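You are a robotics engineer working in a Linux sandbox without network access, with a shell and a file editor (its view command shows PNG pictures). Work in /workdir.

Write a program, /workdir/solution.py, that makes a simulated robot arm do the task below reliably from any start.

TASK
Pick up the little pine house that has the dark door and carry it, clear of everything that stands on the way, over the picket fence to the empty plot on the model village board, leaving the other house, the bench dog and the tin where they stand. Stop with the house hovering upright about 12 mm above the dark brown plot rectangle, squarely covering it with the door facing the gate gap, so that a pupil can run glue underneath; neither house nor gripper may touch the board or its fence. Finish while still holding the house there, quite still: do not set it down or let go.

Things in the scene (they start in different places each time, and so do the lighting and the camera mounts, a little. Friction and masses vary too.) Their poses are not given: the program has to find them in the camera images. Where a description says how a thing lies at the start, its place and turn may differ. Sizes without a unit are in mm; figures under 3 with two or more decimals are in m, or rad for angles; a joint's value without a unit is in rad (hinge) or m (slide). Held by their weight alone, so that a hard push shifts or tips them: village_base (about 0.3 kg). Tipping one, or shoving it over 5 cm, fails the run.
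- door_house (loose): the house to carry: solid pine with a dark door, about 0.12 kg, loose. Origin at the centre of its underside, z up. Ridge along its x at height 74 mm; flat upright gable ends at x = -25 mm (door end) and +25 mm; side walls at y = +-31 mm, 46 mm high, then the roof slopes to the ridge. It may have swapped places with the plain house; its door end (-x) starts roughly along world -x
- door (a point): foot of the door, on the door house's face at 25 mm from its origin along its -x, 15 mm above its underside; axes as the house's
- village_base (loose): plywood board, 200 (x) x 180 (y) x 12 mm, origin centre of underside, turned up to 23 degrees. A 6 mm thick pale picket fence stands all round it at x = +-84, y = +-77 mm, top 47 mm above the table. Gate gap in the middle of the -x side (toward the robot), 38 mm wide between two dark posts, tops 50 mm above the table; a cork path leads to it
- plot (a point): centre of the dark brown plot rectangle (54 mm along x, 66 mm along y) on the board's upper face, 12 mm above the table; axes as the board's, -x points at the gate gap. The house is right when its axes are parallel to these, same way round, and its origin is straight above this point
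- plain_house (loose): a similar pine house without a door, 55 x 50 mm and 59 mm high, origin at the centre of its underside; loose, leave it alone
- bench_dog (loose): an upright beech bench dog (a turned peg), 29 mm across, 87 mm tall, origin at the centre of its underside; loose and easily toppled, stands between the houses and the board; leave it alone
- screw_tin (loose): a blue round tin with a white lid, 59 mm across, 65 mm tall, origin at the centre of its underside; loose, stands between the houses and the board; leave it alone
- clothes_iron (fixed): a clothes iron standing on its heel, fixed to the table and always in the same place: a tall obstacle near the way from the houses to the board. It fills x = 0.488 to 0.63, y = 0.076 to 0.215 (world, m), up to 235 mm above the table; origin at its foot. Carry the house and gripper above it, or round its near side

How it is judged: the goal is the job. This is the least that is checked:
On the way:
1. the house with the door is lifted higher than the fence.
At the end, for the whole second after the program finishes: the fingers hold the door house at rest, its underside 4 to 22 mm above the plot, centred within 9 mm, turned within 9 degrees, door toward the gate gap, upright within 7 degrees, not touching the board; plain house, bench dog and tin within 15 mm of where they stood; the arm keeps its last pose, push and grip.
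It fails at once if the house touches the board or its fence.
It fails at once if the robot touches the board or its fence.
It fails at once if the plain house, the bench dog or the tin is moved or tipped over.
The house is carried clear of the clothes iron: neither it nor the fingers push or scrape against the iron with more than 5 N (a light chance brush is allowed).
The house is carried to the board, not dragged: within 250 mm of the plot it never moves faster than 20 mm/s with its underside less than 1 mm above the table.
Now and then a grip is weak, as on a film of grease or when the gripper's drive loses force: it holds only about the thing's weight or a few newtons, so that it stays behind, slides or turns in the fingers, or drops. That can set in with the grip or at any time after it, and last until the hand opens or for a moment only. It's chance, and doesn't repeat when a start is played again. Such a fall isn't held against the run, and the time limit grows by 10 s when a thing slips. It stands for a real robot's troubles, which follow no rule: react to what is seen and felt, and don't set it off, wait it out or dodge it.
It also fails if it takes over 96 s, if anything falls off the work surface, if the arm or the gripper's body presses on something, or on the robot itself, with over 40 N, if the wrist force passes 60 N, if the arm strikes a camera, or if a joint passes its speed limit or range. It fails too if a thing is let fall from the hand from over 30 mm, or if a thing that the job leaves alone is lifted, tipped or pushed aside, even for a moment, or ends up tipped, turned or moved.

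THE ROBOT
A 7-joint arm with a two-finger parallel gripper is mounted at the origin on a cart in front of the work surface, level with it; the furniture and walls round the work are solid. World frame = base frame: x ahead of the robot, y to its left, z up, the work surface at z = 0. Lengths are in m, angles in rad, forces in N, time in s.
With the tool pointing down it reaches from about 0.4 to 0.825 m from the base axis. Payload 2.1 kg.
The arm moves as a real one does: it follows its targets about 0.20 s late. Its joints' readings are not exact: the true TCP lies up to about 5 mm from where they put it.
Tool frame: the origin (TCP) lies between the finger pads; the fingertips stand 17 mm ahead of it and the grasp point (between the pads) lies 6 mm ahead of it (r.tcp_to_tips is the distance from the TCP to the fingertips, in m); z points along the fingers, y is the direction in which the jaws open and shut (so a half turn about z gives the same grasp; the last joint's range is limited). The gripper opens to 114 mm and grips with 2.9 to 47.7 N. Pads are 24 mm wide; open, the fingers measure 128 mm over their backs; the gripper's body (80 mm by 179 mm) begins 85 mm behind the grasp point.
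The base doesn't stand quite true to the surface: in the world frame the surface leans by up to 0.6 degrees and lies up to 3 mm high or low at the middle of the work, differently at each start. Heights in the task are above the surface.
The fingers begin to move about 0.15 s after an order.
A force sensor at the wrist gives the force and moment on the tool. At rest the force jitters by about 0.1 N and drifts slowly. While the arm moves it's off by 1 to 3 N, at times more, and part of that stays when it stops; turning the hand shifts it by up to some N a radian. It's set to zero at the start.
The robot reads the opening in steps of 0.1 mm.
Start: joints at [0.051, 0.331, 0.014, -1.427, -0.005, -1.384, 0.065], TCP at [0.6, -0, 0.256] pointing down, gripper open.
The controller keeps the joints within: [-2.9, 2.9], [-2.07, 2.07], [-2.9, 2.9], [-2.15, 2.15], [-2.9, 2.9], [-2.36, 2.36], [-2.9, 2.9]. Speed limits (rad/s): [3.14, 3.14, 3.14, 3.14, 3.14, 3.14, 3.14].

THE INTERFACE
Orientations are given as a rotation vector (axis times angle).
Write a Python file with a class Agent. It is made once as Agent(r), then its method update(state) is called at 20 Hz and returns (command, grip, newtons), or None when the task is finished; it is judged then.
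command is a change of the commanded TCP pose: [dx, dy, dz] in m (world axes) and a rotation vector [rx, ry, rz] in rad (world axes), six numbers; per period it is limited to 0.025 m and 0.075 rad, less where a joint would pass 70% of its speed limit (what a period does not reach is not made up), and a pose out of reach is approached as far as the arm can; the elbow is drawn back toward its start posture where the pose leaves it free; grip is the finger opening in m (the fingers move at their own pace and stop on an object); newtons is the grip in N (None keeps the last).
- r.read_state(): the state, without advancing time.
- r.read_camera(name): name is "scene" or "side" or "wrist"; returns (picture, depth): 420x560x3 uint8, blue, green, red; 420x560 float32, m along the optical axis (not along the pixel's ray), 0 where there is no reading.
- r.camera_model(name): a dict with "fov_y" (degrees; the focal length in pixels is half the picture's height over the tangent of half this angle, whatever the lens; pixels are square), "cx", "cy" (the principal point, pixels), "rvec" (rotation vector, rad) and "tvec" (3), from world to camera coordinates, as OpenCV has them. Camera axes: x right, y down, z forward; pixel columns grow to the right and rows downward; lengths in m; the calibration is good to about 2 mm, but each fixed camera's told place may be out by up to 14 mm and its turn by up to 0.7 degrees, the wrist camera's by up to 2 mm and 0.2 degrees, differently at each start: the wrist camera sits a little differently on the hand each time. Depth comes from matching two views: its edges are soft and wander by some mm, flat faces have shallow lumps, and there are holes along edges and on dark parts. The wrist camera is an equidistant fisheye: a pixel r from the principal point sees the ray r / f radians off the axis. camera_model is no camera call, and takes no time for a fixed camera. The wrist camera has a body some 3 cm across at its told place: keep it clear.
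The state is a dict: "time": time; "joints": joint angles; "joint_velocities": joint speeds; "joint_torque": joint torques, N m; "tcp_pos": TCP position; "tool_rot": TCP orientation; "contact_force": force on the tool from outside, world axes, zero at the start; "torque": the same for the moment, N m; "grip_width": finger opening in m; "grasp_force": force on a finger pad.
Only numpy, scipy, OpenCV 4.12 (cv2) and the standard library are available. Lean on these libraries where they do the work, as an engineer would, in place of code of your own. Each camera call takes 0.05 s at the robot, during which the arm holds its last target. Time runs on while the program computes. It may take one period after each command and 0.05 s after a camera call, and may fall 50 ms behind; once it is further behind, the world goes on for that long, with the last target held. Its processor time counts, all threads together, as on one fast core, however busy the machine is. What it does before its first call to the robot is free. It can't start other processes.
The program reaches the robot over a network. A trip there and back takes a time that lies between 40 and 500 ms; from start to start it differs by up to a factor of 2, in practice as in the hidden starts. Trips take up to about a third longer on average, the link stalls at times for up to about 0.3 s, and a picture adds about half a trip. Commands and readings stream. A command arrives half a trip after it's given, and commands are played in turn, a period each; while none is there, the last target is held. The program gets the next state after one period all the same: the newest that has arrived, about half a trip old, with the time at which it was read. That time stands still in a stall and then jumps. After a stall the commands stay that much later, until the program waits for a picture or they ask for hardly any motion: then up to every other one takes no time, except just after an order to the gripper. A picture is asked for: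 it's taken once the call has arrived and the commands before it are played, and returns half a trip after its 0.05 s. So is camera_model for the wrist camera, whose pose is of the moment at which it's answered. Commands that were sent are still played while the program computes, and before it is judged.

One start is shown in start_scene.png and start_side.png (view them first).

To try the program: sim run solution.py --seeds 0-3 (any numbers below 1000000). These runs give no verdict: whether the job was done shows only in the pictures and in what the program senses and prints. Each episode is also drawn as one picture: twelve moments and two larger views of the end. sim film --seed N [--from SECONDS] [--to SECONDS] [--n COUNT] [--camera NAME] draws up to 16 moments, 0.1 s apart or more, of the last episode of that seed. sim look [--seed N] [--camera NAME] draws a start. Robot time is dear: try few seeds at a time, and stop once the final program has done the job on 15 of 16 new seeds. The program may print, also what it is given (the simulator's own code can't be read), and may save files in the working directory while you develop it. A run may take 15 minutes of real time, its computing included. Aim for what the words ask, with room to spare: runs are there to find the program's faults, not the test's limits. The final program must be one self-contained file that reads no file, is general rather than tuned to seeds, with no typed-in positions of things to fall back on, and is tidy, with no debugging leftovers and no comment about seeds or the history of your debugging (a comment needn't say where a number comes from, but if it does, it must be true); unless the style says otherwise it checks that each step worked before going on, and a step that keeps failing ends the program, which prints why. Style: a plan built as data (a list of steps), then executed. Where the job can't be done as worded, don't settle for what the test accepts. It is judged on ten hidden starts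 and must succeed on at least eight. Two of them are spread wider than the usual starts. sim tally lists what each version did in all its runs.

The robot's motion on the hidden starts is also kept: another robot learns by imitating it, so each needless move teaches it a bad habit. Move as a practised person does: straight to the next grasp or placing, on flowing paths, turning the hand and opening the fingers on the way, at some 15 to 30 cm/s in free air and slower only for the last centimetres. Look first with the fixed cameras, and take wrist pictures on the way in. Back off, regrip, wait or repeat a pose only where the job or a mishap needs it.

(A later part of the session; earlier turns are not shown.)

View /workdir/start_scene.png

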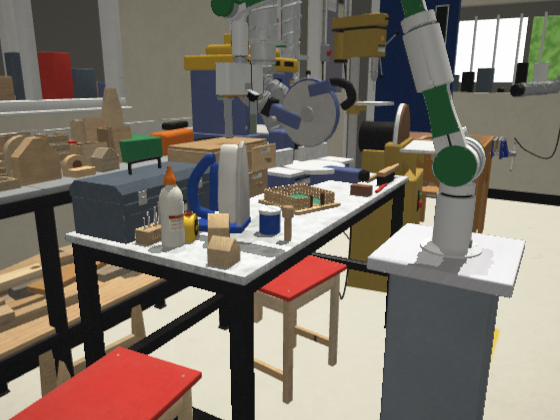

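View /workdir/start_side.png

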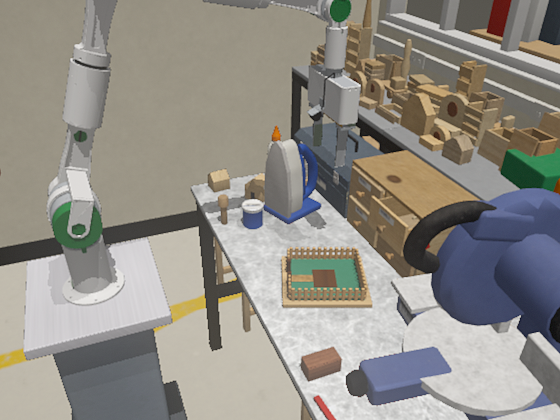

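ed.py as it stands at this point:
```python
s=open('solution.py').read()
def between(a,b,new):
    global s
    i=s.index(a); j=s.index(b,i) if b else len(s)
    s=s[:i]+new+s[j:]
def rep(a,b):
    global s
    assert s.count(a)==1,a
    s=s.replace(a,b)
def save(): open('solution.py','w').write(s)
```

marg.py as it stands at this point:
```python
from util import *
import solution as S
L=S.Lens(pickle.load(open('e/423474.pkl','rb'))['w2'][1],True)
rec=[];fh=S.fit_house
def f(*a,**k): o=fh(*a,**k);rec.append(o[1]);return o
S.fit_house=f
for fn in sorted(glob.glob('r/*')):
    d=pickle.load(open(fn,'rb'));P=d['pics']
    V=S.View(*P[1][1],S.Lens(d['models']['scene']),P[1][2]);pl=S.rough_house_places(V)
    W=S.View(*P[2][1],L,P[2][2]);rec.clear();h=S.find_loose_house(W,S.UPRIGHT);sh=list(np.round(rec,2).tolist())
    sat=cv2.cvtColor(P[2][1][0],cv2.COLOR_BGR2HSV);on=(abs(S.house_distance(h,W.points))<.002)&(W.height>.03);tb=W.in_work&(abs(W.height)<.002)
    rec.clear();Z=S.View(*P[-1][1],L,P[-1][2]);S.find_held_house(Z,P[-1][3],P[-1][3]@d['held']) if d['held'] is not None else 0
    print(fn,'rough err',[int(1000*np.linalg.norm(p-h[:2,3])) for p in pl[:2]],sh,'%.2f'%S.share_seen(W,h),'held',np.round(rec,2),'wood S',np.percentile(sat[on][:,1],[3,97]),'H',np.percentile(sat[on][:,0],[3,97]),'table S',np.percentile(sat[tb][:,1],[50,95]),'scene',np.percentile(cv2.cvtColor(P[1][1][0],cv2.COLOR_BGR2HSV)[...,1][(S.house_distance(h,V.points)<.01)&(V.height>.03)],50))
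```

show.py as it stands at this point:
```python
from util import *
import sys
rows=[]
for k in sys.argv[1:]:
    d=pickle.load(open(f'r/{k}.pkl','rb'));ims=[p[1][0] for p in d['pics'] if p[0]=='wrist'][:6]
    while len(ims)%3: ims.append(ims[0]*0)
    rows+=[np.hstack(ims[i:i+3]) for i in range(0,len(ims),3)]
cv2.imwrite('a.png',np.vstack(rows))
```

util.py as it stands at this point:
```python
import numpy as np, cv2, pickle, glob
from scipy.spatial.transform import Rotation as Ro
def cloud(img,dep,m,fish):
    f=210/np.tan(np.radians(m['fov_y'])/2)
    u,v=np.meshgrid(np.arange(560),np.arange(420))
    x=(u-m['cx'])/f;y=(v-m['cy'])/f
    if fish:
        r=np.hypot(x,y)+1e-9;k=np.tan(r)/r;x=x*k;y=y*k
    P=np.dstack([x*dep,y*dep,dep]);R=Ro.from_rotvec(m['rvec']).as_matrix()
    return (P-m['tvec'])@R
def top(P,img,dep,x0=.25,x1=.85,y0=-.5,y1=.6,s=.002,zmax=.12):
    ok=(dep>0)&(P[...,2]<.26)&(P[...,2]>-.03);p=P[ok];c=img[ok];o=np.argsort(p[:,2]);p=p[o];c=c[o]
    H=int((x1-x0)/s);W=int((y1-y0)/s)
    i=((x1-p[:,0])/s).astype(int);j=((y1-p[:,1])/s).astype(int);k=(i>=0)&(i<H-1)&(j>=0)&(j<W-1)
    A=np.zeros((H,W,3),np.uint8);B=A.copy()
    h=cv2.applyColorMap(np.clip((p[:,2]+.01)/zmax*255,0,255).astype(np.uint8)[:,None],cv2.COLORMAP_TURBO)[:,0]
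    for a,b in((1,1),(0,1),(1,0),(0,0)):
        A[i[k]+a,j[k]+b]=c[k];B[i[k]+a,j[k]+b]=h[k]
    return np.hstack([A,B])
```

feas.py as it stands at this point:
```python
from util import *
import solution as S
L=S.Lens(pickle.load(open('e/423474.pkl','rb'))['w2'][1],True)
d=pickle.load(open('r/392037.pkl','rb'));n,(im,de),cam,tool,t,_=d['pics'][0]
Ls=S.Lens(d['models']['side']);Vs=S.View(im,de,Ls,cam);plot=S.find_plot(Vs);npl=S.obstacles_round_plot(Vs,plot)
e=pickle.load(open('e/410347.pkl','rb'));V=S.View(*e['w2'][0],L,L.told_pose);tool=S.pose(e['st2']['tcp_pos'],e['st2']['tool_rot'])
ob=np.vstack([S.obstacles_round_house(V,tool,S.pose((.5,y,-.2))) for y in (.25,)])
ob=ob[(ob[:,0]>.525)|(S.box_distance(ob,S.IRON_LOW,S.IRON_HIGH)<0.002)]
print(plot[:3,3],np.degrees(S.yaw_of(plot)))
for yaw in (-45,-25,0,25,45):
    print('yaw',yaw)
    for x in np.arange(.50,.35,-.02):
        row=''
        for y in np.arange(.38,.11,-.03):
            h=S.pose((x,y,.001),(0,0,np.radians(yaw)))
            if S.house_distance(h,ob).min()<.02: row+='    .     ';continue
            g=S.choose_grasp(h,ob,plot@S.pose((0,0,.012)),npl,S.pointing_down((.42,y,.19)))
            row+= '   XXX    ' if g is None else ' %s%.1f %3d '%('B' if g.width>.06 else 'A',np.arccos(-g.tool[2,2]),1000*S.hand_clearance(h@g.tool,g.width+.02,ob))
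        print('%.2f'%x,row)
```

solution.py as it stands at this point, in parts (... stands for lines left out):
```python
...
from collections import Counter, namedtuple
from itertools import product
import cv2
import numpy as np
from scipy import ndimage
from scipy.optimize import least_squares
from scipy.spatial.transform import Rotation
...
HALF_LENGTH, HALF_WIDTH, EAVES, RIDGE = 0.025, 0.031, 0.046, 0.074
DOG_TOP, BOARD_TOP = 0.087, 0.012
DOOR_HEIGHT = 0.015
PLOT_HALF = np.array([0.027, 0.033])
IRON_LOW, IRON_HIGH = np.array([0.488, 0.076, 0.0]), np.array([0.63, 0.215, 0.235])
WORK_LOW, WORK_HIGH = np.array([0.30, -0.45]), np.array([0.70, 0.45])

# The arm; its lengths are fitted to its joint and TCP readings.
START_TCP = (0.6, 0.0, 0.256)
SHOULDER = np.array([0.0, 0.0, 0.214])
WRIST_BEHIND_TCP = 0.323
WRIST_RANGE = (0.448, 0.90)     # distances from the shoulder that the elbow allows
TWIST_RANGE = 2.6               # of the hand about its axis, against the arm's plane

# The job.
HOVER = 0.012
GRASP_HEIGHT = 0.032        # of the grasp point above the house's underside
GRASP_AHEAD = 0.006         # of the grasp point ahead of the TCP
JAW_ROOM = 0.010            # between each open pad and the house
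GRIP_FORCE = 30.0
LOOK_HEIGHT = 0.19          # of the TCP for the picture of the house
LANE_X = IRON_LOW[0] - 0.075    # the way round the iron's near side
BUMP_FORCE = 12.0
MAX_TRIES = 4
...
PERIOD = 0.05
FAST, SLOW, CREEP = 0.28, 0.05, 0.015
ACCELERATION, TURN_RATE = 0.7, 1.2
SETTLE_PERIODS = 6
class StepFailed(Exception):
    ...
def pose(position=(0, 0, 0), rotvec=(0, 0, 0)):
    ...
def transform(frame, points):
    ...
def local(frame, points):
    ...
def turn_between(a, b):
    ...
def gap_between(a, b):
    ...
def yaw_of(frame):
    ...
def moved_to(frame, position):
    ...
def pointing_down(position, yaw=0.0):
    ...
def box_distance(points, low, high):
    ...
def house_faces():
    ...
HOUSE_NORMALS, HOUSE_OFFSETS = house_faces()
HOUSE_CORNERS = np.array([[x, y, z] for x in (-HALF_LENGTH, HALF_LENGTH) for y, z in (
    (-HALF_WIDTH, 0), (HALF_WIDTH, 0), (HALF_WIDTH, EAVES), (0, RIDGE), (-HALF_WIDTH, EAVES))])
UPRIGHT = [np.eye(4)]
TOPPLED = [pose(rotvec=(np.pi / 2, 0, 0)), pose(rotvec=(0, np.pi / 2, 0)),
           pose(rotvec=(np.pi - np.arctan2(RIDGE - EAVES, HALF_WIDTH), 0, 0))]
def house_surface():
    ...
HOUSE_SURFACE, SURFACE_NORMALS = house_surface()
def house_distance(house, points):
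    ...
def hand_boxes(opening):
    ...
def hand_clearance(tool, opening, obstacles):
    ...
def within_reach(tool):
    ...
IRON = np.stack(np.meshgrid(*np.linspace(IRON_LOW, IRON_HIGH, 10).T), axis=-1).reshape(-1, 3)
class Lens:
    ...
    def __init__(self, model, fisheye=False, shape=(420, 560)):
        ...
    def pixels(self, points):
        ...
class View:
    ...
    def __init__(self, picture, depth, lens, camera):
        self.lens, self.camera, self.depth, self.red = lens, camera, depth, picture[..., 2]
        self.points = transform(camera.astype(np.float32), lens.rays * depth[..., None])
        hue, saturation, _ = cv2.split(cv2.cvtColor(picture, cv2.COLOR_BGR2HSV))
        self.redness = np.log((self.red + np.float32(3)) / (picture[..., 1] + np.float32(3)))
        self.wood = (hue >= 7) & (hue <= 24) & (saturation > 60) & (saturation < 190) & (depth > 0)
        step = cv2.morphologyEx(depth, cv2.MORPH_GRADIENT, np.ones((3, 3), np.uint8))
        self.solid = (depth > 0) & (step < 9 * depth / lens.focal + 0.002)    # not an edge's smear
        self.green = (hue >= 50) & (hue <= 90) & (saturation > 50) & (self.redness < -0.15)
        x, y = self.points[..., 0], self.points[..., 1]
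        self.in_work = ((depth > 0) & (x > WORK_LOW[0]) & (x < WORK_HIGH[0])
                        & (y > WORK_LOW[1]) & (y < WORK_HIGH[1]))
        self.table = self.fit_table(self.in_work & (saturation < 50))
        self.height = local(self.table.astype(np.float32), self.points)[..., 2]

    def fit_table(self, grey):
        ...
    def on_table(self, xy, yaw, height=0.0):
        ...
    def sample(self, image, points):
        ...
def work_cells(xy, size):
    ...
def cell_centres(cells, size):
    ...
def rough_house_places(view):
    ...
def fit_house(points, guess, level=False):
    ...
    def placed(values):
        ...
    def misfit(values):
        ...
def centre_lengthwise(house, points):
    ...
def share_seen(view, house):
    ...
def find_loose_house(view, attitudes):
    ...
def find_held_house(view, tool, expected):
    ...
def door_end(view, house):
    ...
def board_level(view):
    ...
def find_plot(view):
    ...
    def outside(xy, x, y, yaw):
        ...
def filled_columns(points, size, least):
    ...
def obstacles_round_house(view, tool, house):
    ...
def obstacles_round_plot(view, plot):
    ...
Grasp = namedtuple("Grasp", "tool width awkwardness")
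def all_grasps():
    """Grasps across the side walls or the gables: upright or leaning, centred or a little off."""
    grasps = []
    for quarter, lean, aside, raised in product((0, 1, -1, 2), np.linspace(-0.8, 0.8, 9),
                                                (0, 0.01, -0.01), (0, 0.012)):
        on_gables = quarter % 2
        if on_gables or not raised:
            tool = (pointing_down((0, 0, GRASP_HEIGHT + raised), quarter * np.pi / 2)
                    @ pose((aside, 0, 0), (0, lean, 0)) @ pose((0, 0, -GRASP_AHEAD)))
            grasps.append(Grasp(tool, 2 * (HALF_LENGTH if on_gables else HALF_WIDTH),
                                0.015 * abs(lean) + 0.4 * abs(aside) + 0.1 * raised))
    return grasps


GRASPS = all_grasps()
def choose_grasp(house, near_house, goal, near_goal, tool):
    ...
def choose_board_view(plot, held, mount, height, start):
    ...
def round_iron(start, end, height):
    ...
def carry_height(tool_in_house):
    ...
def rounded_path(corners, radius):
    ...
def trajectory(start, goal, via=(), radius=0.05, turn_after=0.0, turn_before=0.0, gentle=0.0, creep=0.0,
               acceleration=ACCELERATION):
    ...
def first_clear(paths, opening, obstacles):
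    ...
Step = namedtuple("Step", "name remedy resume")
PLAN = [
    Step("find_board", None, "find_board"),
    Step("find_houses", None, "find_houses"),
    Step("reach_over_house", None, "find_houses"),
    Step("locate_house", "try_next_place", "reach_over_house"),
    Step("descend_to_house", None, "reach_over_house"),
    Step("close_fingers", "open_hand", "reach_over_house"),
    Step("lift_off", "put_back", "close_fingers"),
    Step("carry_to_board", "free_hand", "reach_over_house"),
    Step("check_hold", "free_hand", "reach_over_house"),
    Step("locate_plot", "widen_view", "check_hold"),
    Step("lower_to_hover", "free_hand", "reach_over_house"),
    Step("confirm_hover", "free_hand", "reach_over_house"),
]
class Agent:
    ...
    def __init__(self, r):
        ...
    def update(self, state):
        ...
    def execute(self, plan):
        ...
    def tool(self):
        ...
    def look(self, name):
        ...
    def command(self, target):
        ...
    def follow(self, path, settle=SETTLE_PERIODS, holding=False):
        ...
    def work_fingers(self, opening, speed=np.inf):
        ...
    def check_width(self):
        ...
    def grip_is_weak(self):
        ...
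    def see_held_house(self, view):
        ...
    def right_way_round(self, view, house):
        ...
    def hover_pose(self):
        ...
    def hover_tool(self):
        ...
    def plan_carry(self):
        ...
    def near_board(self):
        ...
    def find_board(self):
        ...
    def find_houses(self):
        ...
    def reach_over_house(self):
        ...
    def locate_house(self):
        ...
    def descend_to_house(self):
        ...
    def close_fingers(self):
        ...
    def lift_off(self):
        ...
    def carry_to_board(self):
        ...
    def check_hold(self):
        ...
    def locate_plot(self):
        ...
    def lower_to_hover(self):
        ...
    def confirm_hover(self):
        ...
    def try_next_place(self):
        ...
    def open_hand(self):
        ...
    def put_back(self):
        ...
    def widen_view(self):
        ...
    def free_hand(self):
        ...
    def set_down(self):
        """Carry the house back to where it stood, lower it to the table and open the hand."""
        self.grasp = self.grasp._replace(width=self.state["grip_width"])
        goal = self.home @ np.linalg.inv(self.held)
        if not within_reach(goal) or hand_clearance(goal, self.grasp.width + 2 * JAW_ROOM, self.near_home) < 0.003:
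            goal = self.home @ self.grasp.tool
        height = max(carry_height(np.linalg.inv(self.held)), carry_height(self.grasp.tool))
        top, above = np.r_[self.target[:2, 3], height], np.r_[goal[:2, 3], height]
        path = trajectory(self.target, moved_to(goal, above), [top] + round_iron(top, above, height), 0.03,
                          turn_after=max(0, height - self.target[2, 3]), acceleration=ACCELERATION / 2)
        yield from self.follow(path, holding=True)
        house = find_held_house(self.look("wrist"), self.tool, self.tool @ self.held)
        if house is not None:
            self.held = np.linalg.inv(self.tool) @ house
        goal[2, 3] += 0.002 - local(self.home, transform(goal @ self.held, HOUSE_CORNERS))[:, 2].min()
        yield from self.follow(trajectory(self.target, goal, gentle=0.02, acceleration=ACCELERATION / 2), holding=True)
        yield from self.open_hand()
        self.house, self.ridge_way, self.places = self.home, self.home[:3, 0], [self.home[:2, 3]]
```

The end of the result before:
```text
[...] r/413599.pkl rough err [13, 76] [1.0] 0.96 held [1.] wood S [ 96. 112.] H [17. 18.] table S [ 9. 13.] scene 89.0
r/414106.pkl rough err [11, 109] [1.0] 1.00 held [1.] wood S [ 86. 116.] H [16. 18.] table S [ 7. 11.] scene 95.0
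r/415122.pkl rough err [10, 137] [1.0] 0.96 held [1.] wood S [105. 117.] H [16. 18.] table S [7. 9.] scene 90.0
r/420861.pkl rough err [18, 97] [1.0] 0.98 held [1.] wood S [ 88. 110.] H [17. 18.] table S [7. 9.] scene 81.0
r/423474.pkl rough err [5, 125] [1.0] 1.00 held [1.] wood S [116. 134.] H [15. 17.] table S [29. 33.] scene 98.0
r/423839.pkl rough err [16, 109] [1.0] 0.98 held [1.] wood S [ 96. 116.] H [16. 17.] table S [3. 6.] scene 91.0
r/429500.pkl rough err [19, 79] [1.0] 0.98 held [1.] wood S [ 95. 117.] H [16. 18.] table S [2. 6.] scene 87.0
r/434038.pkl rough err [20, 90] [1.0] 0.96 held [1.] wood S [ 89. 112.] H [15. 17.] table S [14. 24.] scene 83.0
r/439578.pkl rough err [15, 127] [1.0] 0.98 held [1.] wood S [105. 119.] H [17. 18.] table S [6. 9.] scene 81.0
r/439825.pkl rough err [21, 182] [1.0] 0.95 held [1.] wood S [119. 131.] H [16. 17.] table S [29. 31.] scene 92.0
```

```bash
cd /workdir; python3 - <<'E'
from ed import *
rep("(saturation > 60)","(saturation >= 50)")
rep('''        yield from self.follow(trajectory(self.target, goal, gentle=0.02, acceleration=ACCELERATION / 2), holding=True)
''','''        path = trajectory(self.target, goal, gentle=0.02, acceleration=ACCELERATION / 2)
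        yield from self.follow(path, holding=True)
''')
save()
E
python3 marg.py | cut -c1-70
(cat solution.py; cat <<'E'

_B=Agent
class Agent(_B):
    weak=None
    def lift_off(s):
        if s.weak is None: s.weak=True
        yield from super().lift_off()
    def close_fingers(s):
        yield from super().close_fingers()
    def work_fingers(s,o,*a):
        if o>0: s.weak=False
        for c in super().work_fingers(o,*a):
            yield (c[0],c[1],3.0) if s.weak is None else c
    def update(s,st):
        o=super().update(st)
        return (o[0],o[1],3.0) if o and s.weak else o
E
) > inj3.py; sim run inj3.py --seeds 24
```

```text
r/387693.pkl rough err [25, 166] [1.0] 0.96 held [1.] wood S [ 69. 108
r/389339.pkl rough err [19, 130] [1.0] 0.98 held [1.] wood S [ 92. 109
r/392037.pkl rough err [15, 112] [1.0] 0.98 held [1.] wood S [ 86. 111
r/392688.pkl rough err [9, 119] [1.0] 0.98 held [1.] wood S [ 96. 114.
r/394141.pkl rough err [23, 113] [1.0] 0.96 held [1.] wood S [102. 129
r/397686.pkl rough err [17, 111] [1.0] 0.96 held [] wood S [ 88. 110.]
r/402197.pkl rough err [15, 132] [1.0] 0.98 held [1.] wood S [105. 123
r/405706.pkl rough err [23, 136] [1.0] 0.98 held [1.] wood S [110. 122
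r/410087.pkl rough err [21, 154] [1.0] 1.00 held [1.] wood S [ 96. 124
r/410292.pkl rough err [4, 108] [1.0] 1.00 held [0.99] wood S [109. 12
r/410347.pkl rough err [15, 99] [1.0] 1.00 held [1.] wood S [100.9 119
r/411543.pkl rough err [11, 103] [1.0] 0.98 held [1.] wood S [108. 128
r/412510.pkl rough err [21, 88] [1.0] 1.00 held [1.] wood S [ 77. 114.
r/413599.pkl rough err [13, 76] [1.0] 0.96 held [1.] wood S [ 96. 112.
r/414106.pkl rough err [11, 109] [1.0] 1.00 held [1.] wood S [ 86. 116
r/415122.pkl rough err [10, 137] [1.0] 0.96 held [1.] wood S [105. 117
r/420861.pkl rough err [18, 97] [1.0] 0.98 held [1.] wood S [ 88. 110.
r/423474.pkl rough err [5, 125] [1.0] 1.00 held [1.] wood S [116. 134.
r/423839.pkl rough err [16, 109] [1.0] 0.98 held [1.] wood S [ 96. 116
r/429500.pkl rough err [19, 79] [1.0] 0.98 held [1.] wood S [ 95. 117.
r/434038.pkl rough err [20, 90] [1.0] 0.96 held [1.] wood S [ 89. 112.
r/439578.pkl rough err [15, 127] [1.0] 0.98 held [1.] wood S [105. 119
r/439825.pkl rough err [21, 182] [1.0] 0.95 held [1.] wood S [119. 131
seed 24: ran (15.32 s, 0.07 s of it while the program computed)
  peaks (forces smoothed over 0.04 s; joint_speed as a share of its limit): {'wrist_N': 5.12, 'joint_speed': 0.26}
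  printed:
    6.4 s, lift_off: the grip is weak
    The house hovers 10.9 mm above the plot, 0.5 mm off centre and 0.2 degrees off square.
seed 24 drawn, picture: /workdir/pics/film_44_24.png
1 run
```

```bash
cd /workdir; sim run solution.py --seeds 100-107 > f1.txt; sed 's/(forces smoothed.*limit)//' f1.txt | grep -v printed
```

```text
seed 100: ran (12.51 s, 0.1 s of it while the program computed)
  peaks : {'wrist_N': 4.89, 'joint_speed': 0.17}
    The house hovers 11.0 mm above the plot, 0.2 mm off centre and 0.1 degrees off square.
seed 101: ran (14.63 s, 0.1 s of it while the program computed)
  peaks : {'wrist_N': 3.9, 'joint_speed': 0.4}
    The house hovers 11.6 mm above the plot, 0.2 mm off centre and 0.3 degrees off square.
seed 102: ran (15.39 s, 0.12 s of it while the program computed)
  peaks : {'wrist_N': 4.55, 'joint_speed': 0.35}
    The house hovers 10.7 mm above the plot, 0.4 mm off centre and 0.3 degrees off square.
seed 103: ran (13.87 s, 0.06 s of it while the program computed)
  peaks : {'wrist_N': 4.36, 'joint_speed': 0.29}
    The house hovers 10.4 mm above the plot, 0.6 mm off centre and 0.3 degrees off square.
seed 104: ran (19.24 s, 0.19 s of it while the program computed)
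  peaks : {'wrist_N': 1.69, 'joint_speed': 0.22}
    4.7 s, locate_house: no grasp has both room and reach
    6.9 s, locate_house: no grasp has both room and reach
    The house hovers 11.6 mm above the plot, 1.0 mm off centre and 0.3 degrees off square.
seed 105: ran (14.46 s, 0.07 s of it while the program computed)
  peaks : {'wrist_N': 5.36, 'joint_speed': 0.36}
    The house hovers 11.1 mm above the plot, 0.6 mm off centre and 0.5 degrees off square.
seed 106: ran (13.32 s, 0.07 s of it while the program computed)
  peaks : {'wrist_N': 5.34, 'joint_speed': 0.38}
    The house hovers 10.9 mm above the plot, 0.4 mm off centre and 0.2 degrees off square.
seed 107: ran (17.78 s, 0.15 s of it while the program computed)
  peaks : {'wrist_N': 2.96, 'joint_speed': 0.46}
    8.1 s, lift_off: the grip is weak
    The house hovers 10.2 mm above the plot, 0.4 mm off centre and 0.4 degrees off square.
seed 100 drawn, picture: /workdir/pics/film_52_100.png
seed 101 drawn, picture: /workdir/pics/film_52_101.png
seed 102 drawn, picture: /workdir/pics/film_52_102.png
seed 103 drawn, picture: /workdir/pics/film_52_103.png
seed 104 drawn, picture: /workdir/pics/film_52_104.png
seed 105 drawn, picture: /workdir/pics/film_52_105.png
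seed 106 drawn, picture: /workdir/pics/film_52_106.png
seed 107 drawn, picture: /workdir/pics/film_52_107.png
8 run
```

View /workdir/pics/film_52_104.png

```bash
cd /workdir; cat solution.py dbg_tail.py > dbg.py; sim run dbg.py --seeds 104 | tee o2.txt; python3 show.py $(grep -o 'key [0-9]*' o2.txt | cut -c5-)
```

View /workdir/a.png

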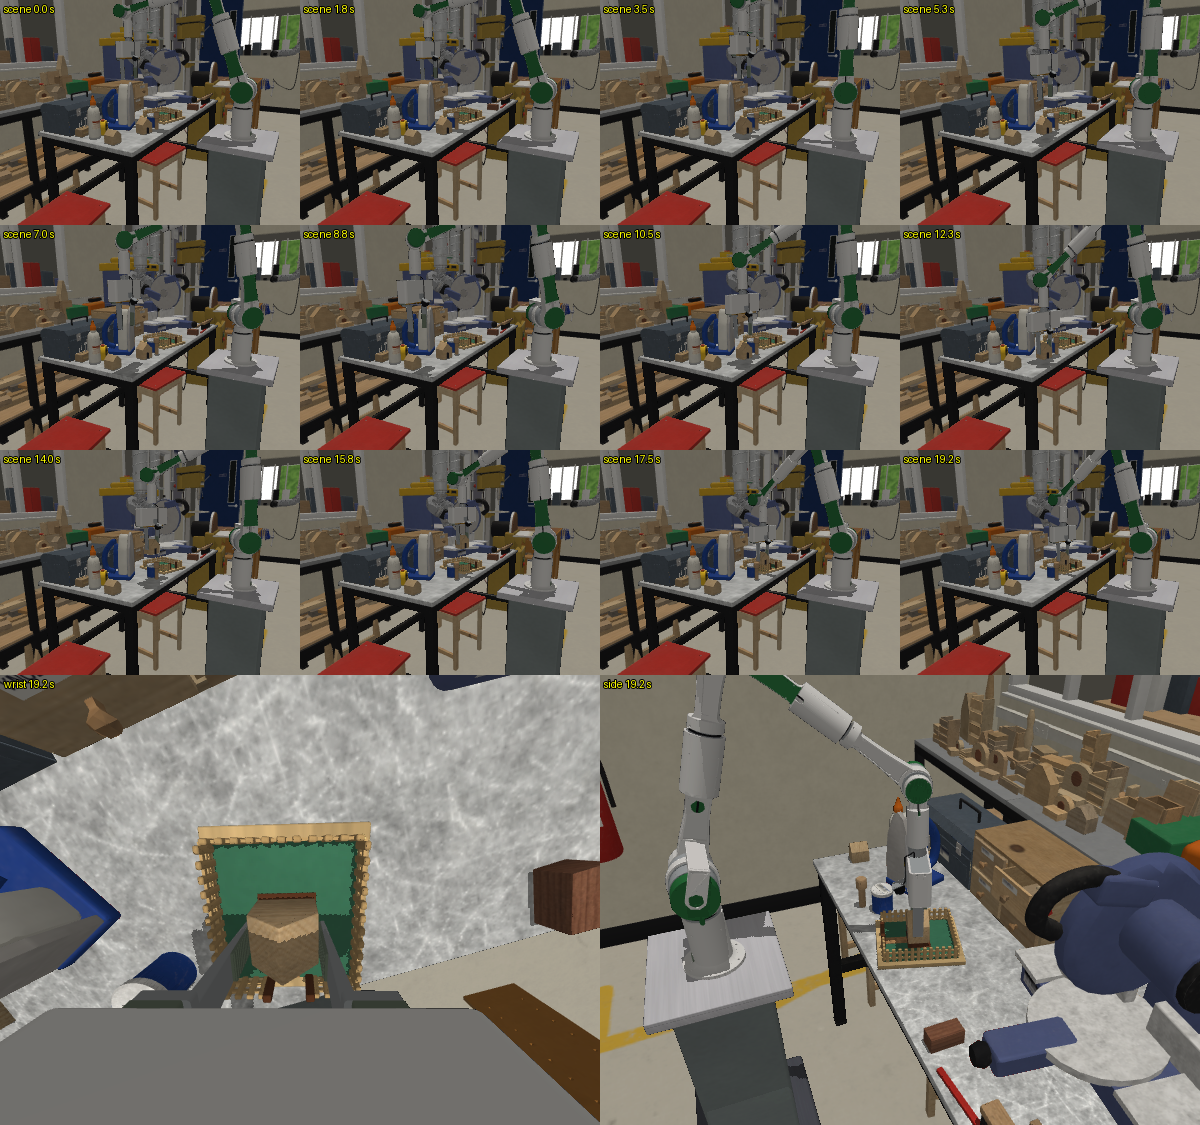

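```text
seed 104: ran (20.87 s, 0.21 s of it while the program computed)
  peaks (forces smoothed over 0.04 s; joint_speed as a share of its limit): {'wrist_N': 1.69, 'joint_speed': 0.22}
  printed:
    key 411516
      t 4.73 pic: lag [-0.  -0.2 -0.6] table z 4.7
    4.7 s, locate_house: no grasp has both room and reach
      t 6.87 pic: lag [ 0.1 -0.2 -0.4] table z 6.3
    6.9 s, locate_house: no grasp has both room and reach
      t 8.77 pic: lag [ 0.2 -0.1 -0.4] table z 6.7
      house ([414.9, 159.9, 6.5], [0.3, -0.0, -17.4]) grasp 0.062 [ 0. -0. -1.] room 8.0
      t 15.28 pic: lag [ 0.3  0.5 -0.6] table z 3.8
      in hand change 3.8 ([2.5, 0.2, -0.8], [-0.6, 0.1, 1.7]) F 29.7 w 62.1 house/plot ([-16.9, 26.1, 126.7], [-0.6, 0.1, 1.8]) level 11.2
      t 17.71 pic: lag [ 0.3  0.6 -0.5] table z 3.1
      in hand change 0.4 ([-0.1, 0.0, 0.0], [0.1, -0.1, 0.3]) F 29.7 w 62.1 house/plot ([-0.1, 0.7, 11.6], [0.1, -0.1, 0.3]) level -0.8
    The house hovers 11.6 mm above the plot, 0.7 mm off centre and 0.4 degrees off square.
      after grip: min F 29.7, width range 0.0
seed 104 drawn, picture: /workdir/pics/film_53_104.png
1 run
```

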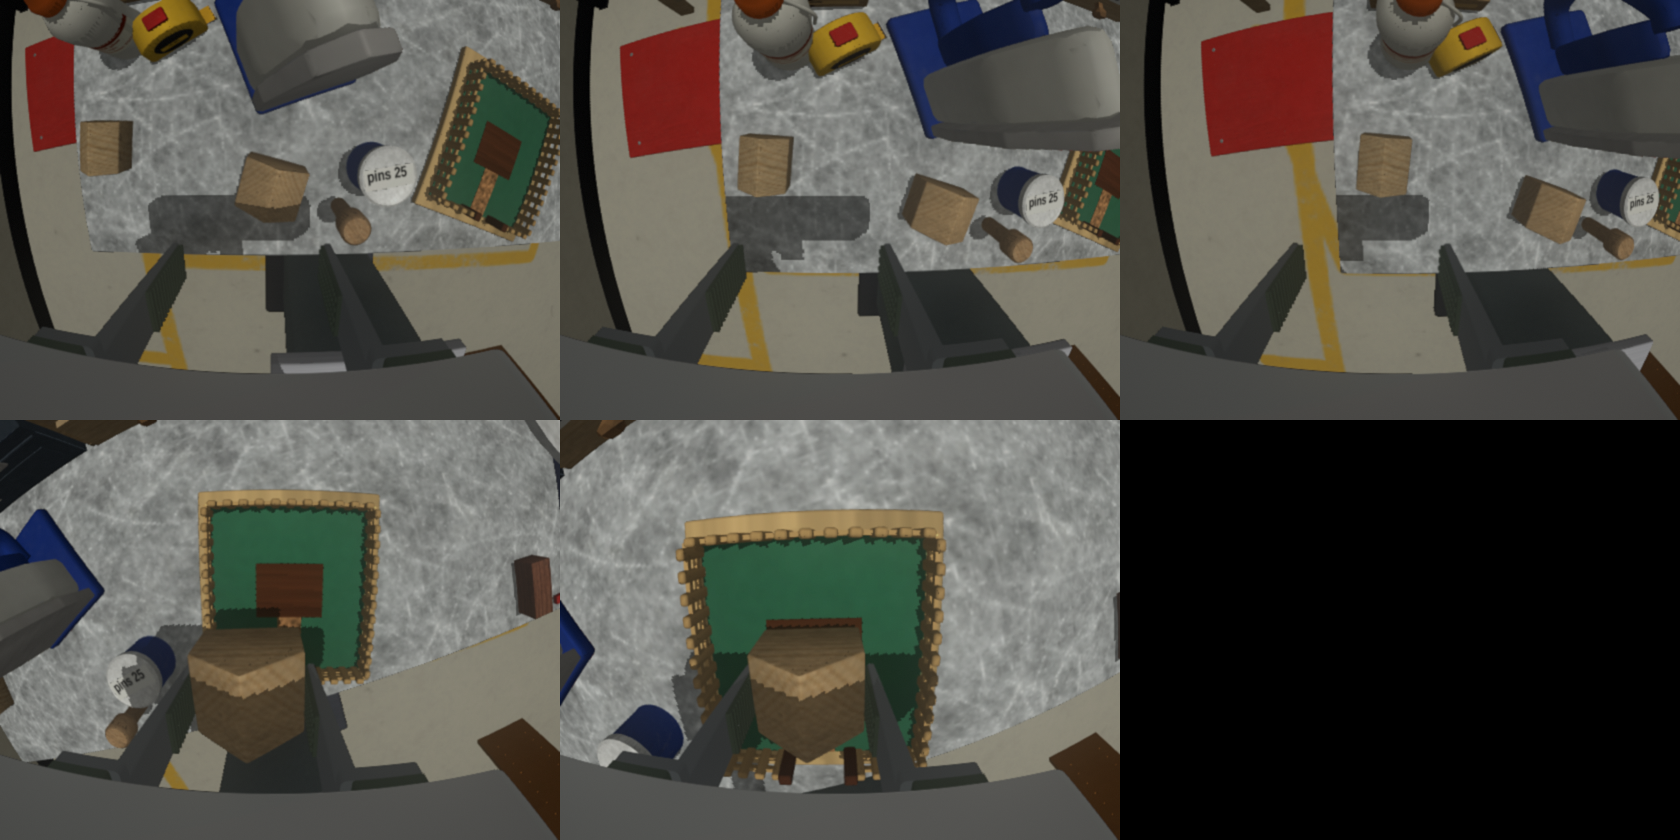

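```bash
cd /workdir; cat > why.py <<'E'
from util import *
import solution as S,sys
np.set_printoptions(precision=3,suppress=True,linewidth=200)
L=S.Lens(pickle.load(open('e/423474.pkl','rb'))['w2'][1],True)
d=pickle.load(open(f'r/{sys.argv[1]}.pkl','rb'));P=d['pics']
Vs=S.View(*P[0][1],S.Lens(d['models']['side']),P[0][2]);plot=S.find_plot(Vs);npl=S.obstacles_round_plot(Vs,plot);print(plot[:3,3],d['plot'][:3,3])
def wr(t): return np.linalg.norm(S.transform(t,np.array([0,0,-.323]))-S.SHOULDER)
for i in (2,4):
  W=S.View(*P[i][1],L,P[i][2]);h=S.find_loose_house(W,S.UPRIGHT)
  if h[0,0]<0:h=h@S.pose(rotvec=(0,0,np.pi))
  ob=S.obstacles_round_house(W,P[i][3],h);rows=[];print(h[:3,3],S.yaw_of(h))
  for g in S.GRASPS:
    pk=h@g.tool;pl=plot@S.pose((0,0,.012))@g.tool;q=S.local(pk,ob);dd=np.array([S.box_distance(q,l,hh) for l,hh in S.hand_boxes(g.width+.02)])
    b,k=np.unravel_index(dd.argmin(),dd.shape)
    if min(wr(pk),wr(pl))>.425: rows.append((dd.min(),'yaw %.0f z'%np.degrees(S.yaw_of(g.tool)),g.tool[:3,2],g.tool[:3,3],'box',b,ob[k],'reach %.3f %.3f %.3f'%(wr(pk),wr(pl),wr(S.moved_to(pl,(S.LANE_X,.046,S.carry_height(g.tool))))),S.within_reach(pk),S.within_reach(pl),'%.3f'%S.hand_clearance(pl,g.width,npl)))
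  for r in sorted(rows,key=lambda r:-r[0])[:16 if i==2 else 12]:print('%.4f'%r[0],*r[1:])
J=np.array([l[0]['joints'] for l in d['log']]);k=J[:,3].argmin();print(J[k],wr(S.pose(d['log'][k][0]['tcp_pos'],d['log'][k][0]['tool_rot'])))
E
python3 why.py 411516
```

```text
[ 0.452 -0.115  0.005] [ 0.462 -0.122  0.016]
[0.416 0.158 0.006] -0.2693221716895099
0.0139 yaw 180 z [ 0.  0. -1.] [-0.    -0.     0.038] box 1 [0.397 0.097 0.088] reach 0.469 0.498 0.503 True False 0.091
0.0139 yaw 180 z [ 0.  0. -1.] [ 0.01  -0.     0.038] box 1 [0.397 0.097 0.088] reach 0.477 0.507 0.503 True False 0.095
0.0139 yaw 180 z [ 0.199  0.    -0.98 ] [ 0.009 -0.     0.038] box 1 [0.397 0.097 0.088] reach 0.426 0.443 0.458 False False 0.081
0.0139 yaw 180 z [ 0.  0. -1.] [-0.01   0.     0.038] box 1 [0.397 0.097 0.088] reach 0.462 0.488 0.503 True False 0.088
0.0093 yaw -90 z [ 0.    -0.717 -0.697] [-0.     0.014  0.048] box 2 [0.522 0.173 0.14 ] reach 0.625 0.548 0.601 True True -0.041
0.0093 yaw 90 z [-0.    -0.717 -0.697] [0.    0.014 0.048] box 2 [0.522 0.173 0.14 ] reach 0.625 0.548 0.601 True True -0.041
0.0093 yaw -90 z [ 0.    -0.717 -0.697] [-0.     0.014  0.036] box 2 [0.517 0.168 0.122] reach 0.624 0.546 0.601 True True -0.046
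0.0075 yaw 0 z [ 0.199 -0.    -0.98 ] [0.009 0.    0.038] box 4 [0.497 0.138 0.202] reach 0.426 0.443 0.458 False False 0.081
0.0067 yaw 90 z [-0.    -0.717 -0.697] [0.    0.014 0.036] box 4 [0.477 0.337 0.065] reach 0.624 0.546 0.601 True True -0.046
0.0053 yaw 180 z [-0.199  0.    -0.98 ] [-0.009  0.     0.038] box 3 [0.497 0.138 0.227] reach 0.511 0.548 0.555 True False 0.098
0.0034 yaw -90 z [ 0.    -0.717 -0.697] [-0.     0.004  0.048] box 2 [0.512 0.168 0.145] reach 0.617 0.543 0.601 True True -0.037
0.0034 yaw 90 z [-0.    -0.717 -0.697] [0.    0.004 0.048] box 2 [0.512 0.168 0.145] reach 0.617 0.543 0.601 True True -0.037
0.0029 yaw -90 z [ 0.    -0.717 -0.697] [-0.     0.004  0.036] box 2 [0.512 0.168 0.12 ] reach 0.616 0.541 0.601 True True -0.042
0.0029 yaw 90 z [-0.    -0.717 -0.697] [0.    0.004 0.036] box 2 [0.512 0.168 0.12 ] reach 0.616 0.541 0.601 True True -0.042
0.0008 yaw 90 z [-0.    -0.717 -0.697] [-0.    -0.006  0.048] box 2 [0.512 0.168 0.145] reach 0.609 0.538 0.601 True True -0.030
0.0008 yaw -90 z [ 0.    -0.717 -0.697] [ 0.    -0.006  0.048] box 2 [0.512 0.168 0.145] reach 0.609 0.538 0.601 True True -0.030
[0.415 0.16  0.006] -0.3034988496785648
0.0153 yaw 180 z [ 0.  0. -1.] [ 0.01  -0.     0.038] box 1 [0.388 0.102 0.089] reach 0.477 0.507 0.503 True False 0.095
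0.0136 yaw 0 z [ 0.199 -0.    -0.98 ] [0.009 0.    0.038] box 0 [0.388 0.102 0.089] reach 0.428 0.443 0.458 False False 0.081
0.0136 yaw 180 z [ 0.  0. -1.] [-0.01   0.     0.038] box 1 [0.388 0.102 0.089] reach 0.462 0.488 0.503 True False 0.088
0.0136 yaw 180 z [ 0.199  0.    -0.98 ] [ 0.009 -0.     0.038] box 1 [0.388 0.102 0.089] reach 0.428 0.443 0.458 False False 0.081
0.0136 yaw 180 z [ 0.  0. -1.] [-0.    -0.     0.038] box 1 [0.388 0.102 0.089] reach 0.470 0.498 0.503 True False 0.091
0.0084 yaw 0 z [ 0. -0. -1.] [-0.01   0.     0.038] box 4 [0.508 0.143 0.21 ] reach 0.462 0.488 0.503 True True 0.088
0.0080 yaw 0 z [ 0. -0. -1.] [0.    0.    0.038] box 4 [0.508 0.143 0.21 ] reach 0.470 0.498 0.503 True True 0.091
0.0080 yaw 0 z [ 0. -0. -1.] [0.01  0.    0.038] box 4 [0.508 0.143 0.21 ] reach 0.477 0.507 0.503 True True 0.091
0.0046 yaw 90 z [ 0.     0.199 -0.98 ] [-0.    -0.011  0.05 ] box 2 [0.508 0.143 0.16 ] reach 0.432 0.501 0.487 False True 0.102
0.0046 yaw -90 z [-0.     0.199 -0.98 ] [ 0.    -0.011  0.05 ] box 2 [0.508 0.143 0.16 ] reach 0.432 0.501 0.487 False True 0.102
0.0035 yaw 90 z [ 0.     0.199 -0.98 ] [-0.    -0.011  0.038] box 2 [0.508 0.143 0.135] reach 0.427 0.497 0.487 False True 0.102
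0.0035 yaw -90 z [-0.     0.199 -0.98 ] [ 0.    -0.011  0.038] box 2 [0.508 0.143 0.135] reach 0.427 0.497 0.487 False True 0.102
[ 0.548  0.257 -0.113 -2.064  0.045 -0.826  0.713] 0.46931730979403785
```

```bash
cd /workdir; cat > rl.py <<'E'
from util import *
import solution as S
R=[]
for f in glob.glob('r/*'):
    for l in pickle.load(open(f,'rb'))['log']:
        q=l[0]['joints'];T=S.pose(l[0]['tcp_pos'],l[0]['tool_rot']);w=S.transform(T,np.array([0,0,-.323]))-S.SHOULDER
        R.append((q[3],np.linalg.norm(w),np.linalg.norm(w)-.4*(q[3]+2.15),q[2],q[4],np.degrees(np.arccos(-T[2,2])),q[6]-(np.arctan2(w[1],w[0])-S.yaw_of(T))))
R=np.array(R);k=R[:,0]<-1.95;np.set_printoptions(precision=3,suppress=True)
print(k.sum(),np.percentile(R[k,2],[0,5,50,95,100]));print(R[np.argsort(R[:,0])[:200:20]]);print(np.percentile(R[:,6],[0,50,100]))
E
python3 rl.py
python3 - <<'E'
from ed import *
rep('''product((0, 1, -1, 2), np.linspace(-0.8, 0.8, 9),
                                                (0, 0.01, -0.01), (0, 0.012)):''','''product((0, 1, -1, 2), leans, asides, (0, 0.012)):''')
rep('''    grasps = []
''','''    leans = (0, 0.1, -0.1, 0.2, -0.2, 0.4, -0.4, 0.6, -0.6, 0.8, -0.8)
    asides = (0, 0.009, -0.009, 0.017, -0.017)
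    grasps = []
''')
rep("0.4 * abs(aside)","30 * aside ** 2")
rep("(0.448, 0.90)","(0.444, 0.90)")
save()
E
cat > feas.py <<'E'
from util import *
import solution as S,time
L=S.Lens(pickle.load(open('e/423474.pkl','rb'))['w2'][1],True)
d=pickle.load(open('r/411516.pkl','rb'));n,(im,de),cam,tool,t,_=d['pics'][0]
Vs=S.View(im,de,S.Lens(d['models']['side']),cam);plot=S.find_plot(Vs);npl=S.obstacles_round_plot(Vs,plot)
obs=[]
for k in ('411516','439825','387693'):
    p=pickle.load(open(f'r/{k}.pkl','rb'))['pics'][2];V=S.View(*p[1],L,p[2]);ob=S.obstacles_round_house(V,p[3],S.pose((.5,.22,-.2)))
    obs.append(ob[((ob[:,0]>.53)&(ob[:,1]>.2))|((S.box_distance(ob,S.IRON_LOW,S.IRON_HIGH)<0.002)&((ob[:,1]<.185)|(ob[:,0]>.53)))])
ob=np.vstack(obs[:2]);tm=0
for yaw in (-45,-30,-15,0,15,30,45):
    print('yaw',yaw,' y= .30 .27 .24 .21 .19 .17 .15 .13')
    for x in np.arange(.48,.37,-.02):
        row=''
        for y in (.30,.27,.24,.21,.19,.17,.15,.13):
            h=S.pose((x,y,.006),(0,0,np.radians(yaw)))
            if S.house_distance(h,ob).min()<.025: row+='      .      ';continue
            t=time.time();g=S.choose_grasp(h,ob,plot@S.pose((0,0,.012)),npl,S.pointing_down((.42,y,.19)));tm=max(tm,time.time()-t)
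            row+= '     XXX     ' if g is None else ' %s%.1f %2d %3d '%('B' if g.width>.06 else 'A',np.arccos(-g.tool[2,2]),1000*np.hypot(*(g.tool[:2,3]+.006*g.tool[:2,2])),1000*S.hand_clearance(h@g.tool,g.width+.02,ob))
        print('%.2f'%x,row)
print(tm)
E
python3 feas.py
```

```text
1116 [0.41  0.415 0.435 0.448 0.455]
[[-2.108  0.464  0.447 -0.067 -0.265 11.595  0.268]
 [-2.105  0.464  0.446 -0.09  -0.256 11.589  0.26 ]
 [-2.089  0.455  0.431 -0.319 -0.158 11.953  0.21 ]
 [-2.083  0.471  0.444  0.019 -0.021  0.623  0.098]
 [-2.077  0.455  0.426 -0.407 -0.147 11.221  0.212]
 [-2.07   0.458  0.426 -0.394 -0.14  11.722  0.203]
 [-2.064  0.469  0.435 -0.114  0.045  0.31   0.044]
 [-2.064  0.469  0.435 -0.114  0.045  0.325  0.044]
 [-2.06   0.47   0.434 -0.126  0.052  0.733  0.038]
 [-2.06   0.48   0.444  0.019 -0.01   0.209  0.09 ]]
[-0.117  0.08   0.378]
yaw -45  y= .30 .27 .24 .21 .19 .17 .15 .13
0.48  A0.0  0  16       .       B0.1  9   6       .            .            .            .            .      
0.46  A0.0  0  27  A0.0  0  14  B0.1  9  12      XXX           .            .            .            .      
0.44  A0.0  0  41  A0.0  0  23  B0.1  0  16  B0.1 17  12  B0.1  9   1       .            .            .      
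0.42  A0.0  0  56  A0.0  0  37  A0.0  0  16  B0.1  0  14  B0.1  0  15  B0.0  0  16  B0.1  9  20  A0.0  0   7 
0.40  A0.0  0  72  A0.0  0  51  A0.0  0  30  B0.0  0  23  B0.0  0  28  B0.0  0  30  B0.0  0  16  A0.0  0  16 
0.38  A0.0  0  86  A0.0  0  65  A0.0  0  44  A0.0  0  23  A0.0  0  20  A0.0  0  25  B0.1  0  16  A0.1  0  21 
yaw -30  y= .30 .27 .24 .21 .19 .17 .15 .13
0.48  B0.0  0  15  B0.1  9  19  B0.1 17  15       .            .            .            .            .      
0.46  B0.0  0  33  B0.0  0  18  B0.1  9  18      XXX           .            .            .            .      
0.44  B0.0  0  50  B0.0  0  29  B0.1  0  14  B0.1 17  10      XXX           .            .            .      
0.42  B0.0  0  61  B0.0  0  33  B0.1  0  24  B0.1  9  19  B0.1  9  10  B0.1  9   9  B0.1  9  19  B0.1  0  15 
0.40  B0.0  0  65  B0.0  0  39  B0.0  0  21  B0.1  0  26  B0.1  0  21  B0.0  0  13  B0.0  0  20  B0.0  0  23 
0.38  B0.0  0  74  B0.0  0  52  B0.0  0  38  B0.0  0  24  B0.0  0  28  B0.1  0  22  B0.1  0  29  B0.1  0  27 
yaw -15  y= .30 .27 .24 .21 .19 .17 .15 .13
0.48  B0.1  9  15  B0.1  0  13       .            .            .            .            .            .      
0.46  B0.0  0  16  B0.0  0  19  B0.1  0  14       .            .            .            .            .      
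0.44  B0.0  0  32  B0.0  0  38  B0.1  0  27  B0.1  0   3  A0.4  9   3      XXX           .            .      
0.42  B0.0  0  51  B0.0  0  48  B0.0  0  22  B0.1  9  14  B0.1 17  16  B0.1  9   3      XXX      B0.0  9   1 
0.40  B0.0  0  70  B0.0  0  53  B0.0  0  26  B0.1  0  23  B0.1  0  18  B0.0  9   7  B0.0  9  10  B0.0  0  10 
0.38  B0.0  0  86  B0.0  0  58  B0.0  0  35  B0.0  0  22  B0.0  0  17  A0.0  0  20  B0.1  9  15  B0.1  0  15 
yaw 0  y= .30 .27 .24 .21 .19 .17 .15 .13
0.48  B0.1  9  12  B0.1  9  17  A0.0  9  13       .            .            .            .            .      
0.46  B0.1  0  23  B0.0  0  17  A0.0  0  19       .            .            .            .            .      
0.44  B0.0  0  26  B0.0  0  21  B0.1  0  21  B0.1  0  14  A0.4  0  14  A0.6  0   9  A0.6  9   3       .      
0.42  B0.0  0  46  B0.0  0  36  B0.0  0  32  B0.0  0  14  A0.4  0  20  A0.6  0  17  A0.6  9  10      XXX     
0.40  B0.0  0  66  B0.0  0  55  B0.0  0  46  B0.0  0  18  A0.4  0  25  B0.0  9   5  B0.0  9   5  B0.0  0   1 
0.38  B0.0  0  86  B0.0  0  74  B0.0  0  50  B0.0  0  25  B0.0  0  13  A0.0  0  22  A0.1  0  22  A0.1  0  22 
yaw 15  y= .30 .27 .24 .21 .19 .17 .15 .13
0.48  B0.1 17  15  B0.1  9  15  A0.1  0   7       .            .            .            .            .      
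0.46  B0.1  0  18  B0.1  0  20  A0.0  0  19       .            .            .            .            .      
0.44  B0.0  0  21  B0.0  0  27  A0.0  0  26  A0.0  0  16       .            .       A0.6  0   9  A0.6  9   8 
0.42  B0.0  0  41  B0.0  0  32  B0.1  0  19  B0.0  0  16  B0.0  0  18  A0.4  0  23  A0.6  0  22  A0.6  9  12 
0.40  B0.0  0  61  B0.0  0  43  B0.0  0  30  B0.0  0  35  B0.0  0  23  A0.2  9  18  A0.4  9  18  A0.0  0   6 
0.38  B0.0  0  79  B0.0  0  59  B0.0  0  50  B0.0  0  46  B0.0  0  29  A0.1  0  17  A0.1  0  20  A0.4  0  25 
yaw 30  y= .30 .27 .24 .21 .19 .17 .15 .13
0.48  A0.4  0  16  B0.1  9   9  A0.2  0  10       .            .            .            .            .      
0.46  B0.1  0  19  B0.1  0  19  A0.2  0  23       .            .            .            .            .      
0.44  B0.0  0  25  B0.0  0  24  A0.1  0  17  A0.2  0  19       .            .            .            .      
0.42  B0.0  0  44  B0.0  0  39  A0.0  0  20  A0.0  0  26  A0.0  0  20  B0.1  0  16  A0.4  0  22  A0.4  9  15 
0.40  B0.0  0  64  B0.0  0  49  B0.0  0  23  B0.1  0  23  B0.0  0  18  B0.0  0  26  B0.0  0  11  A0.0  9   3 
0.38  B0.0  0  84  B0.0  0  59  B0.0  0  38  B0.0  0  33  B0.0  0  38  B0.1  0  26  B0.1  0  15  A0.2  0  11 
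yaw 45  y= .30 .27 .24 .21 .19 .17 .15 .13
0.48  B0.1  0  18  A0.4  0  16  A0.4  0  16       .            .            .            .            .      
0.46  B0.0  0  27  B0.0  0  14  A0.2  0  20       .            .            .            .            .      
0.44  A0.0  0  28  A0.0  0  20  A0.1  0  16  A0.2  0  16       .            .            .            .      
0.42  A0.0  0  47  A0.0  0  30  B0.0  0  16  A0.1  0  14  A0.1  0  15  A0.0  0  16  A0.2  0  20  B0.0  0   4 
0.40  A0.0  0  63  A0.0  0  43  A0.0  0  24  A0.0  0  23  A0.0  0  28  A0.0  0  30  A0.0  0  16  B0.0  0  16 
0.38  A0.0  0  77  A0.0  0  56  A0.0  0  41  A0.0  0  42  A0.0  0  46  A0.0  0  44  A0.1  0  16  B0.1  0  21 
0.11560463905334473
```

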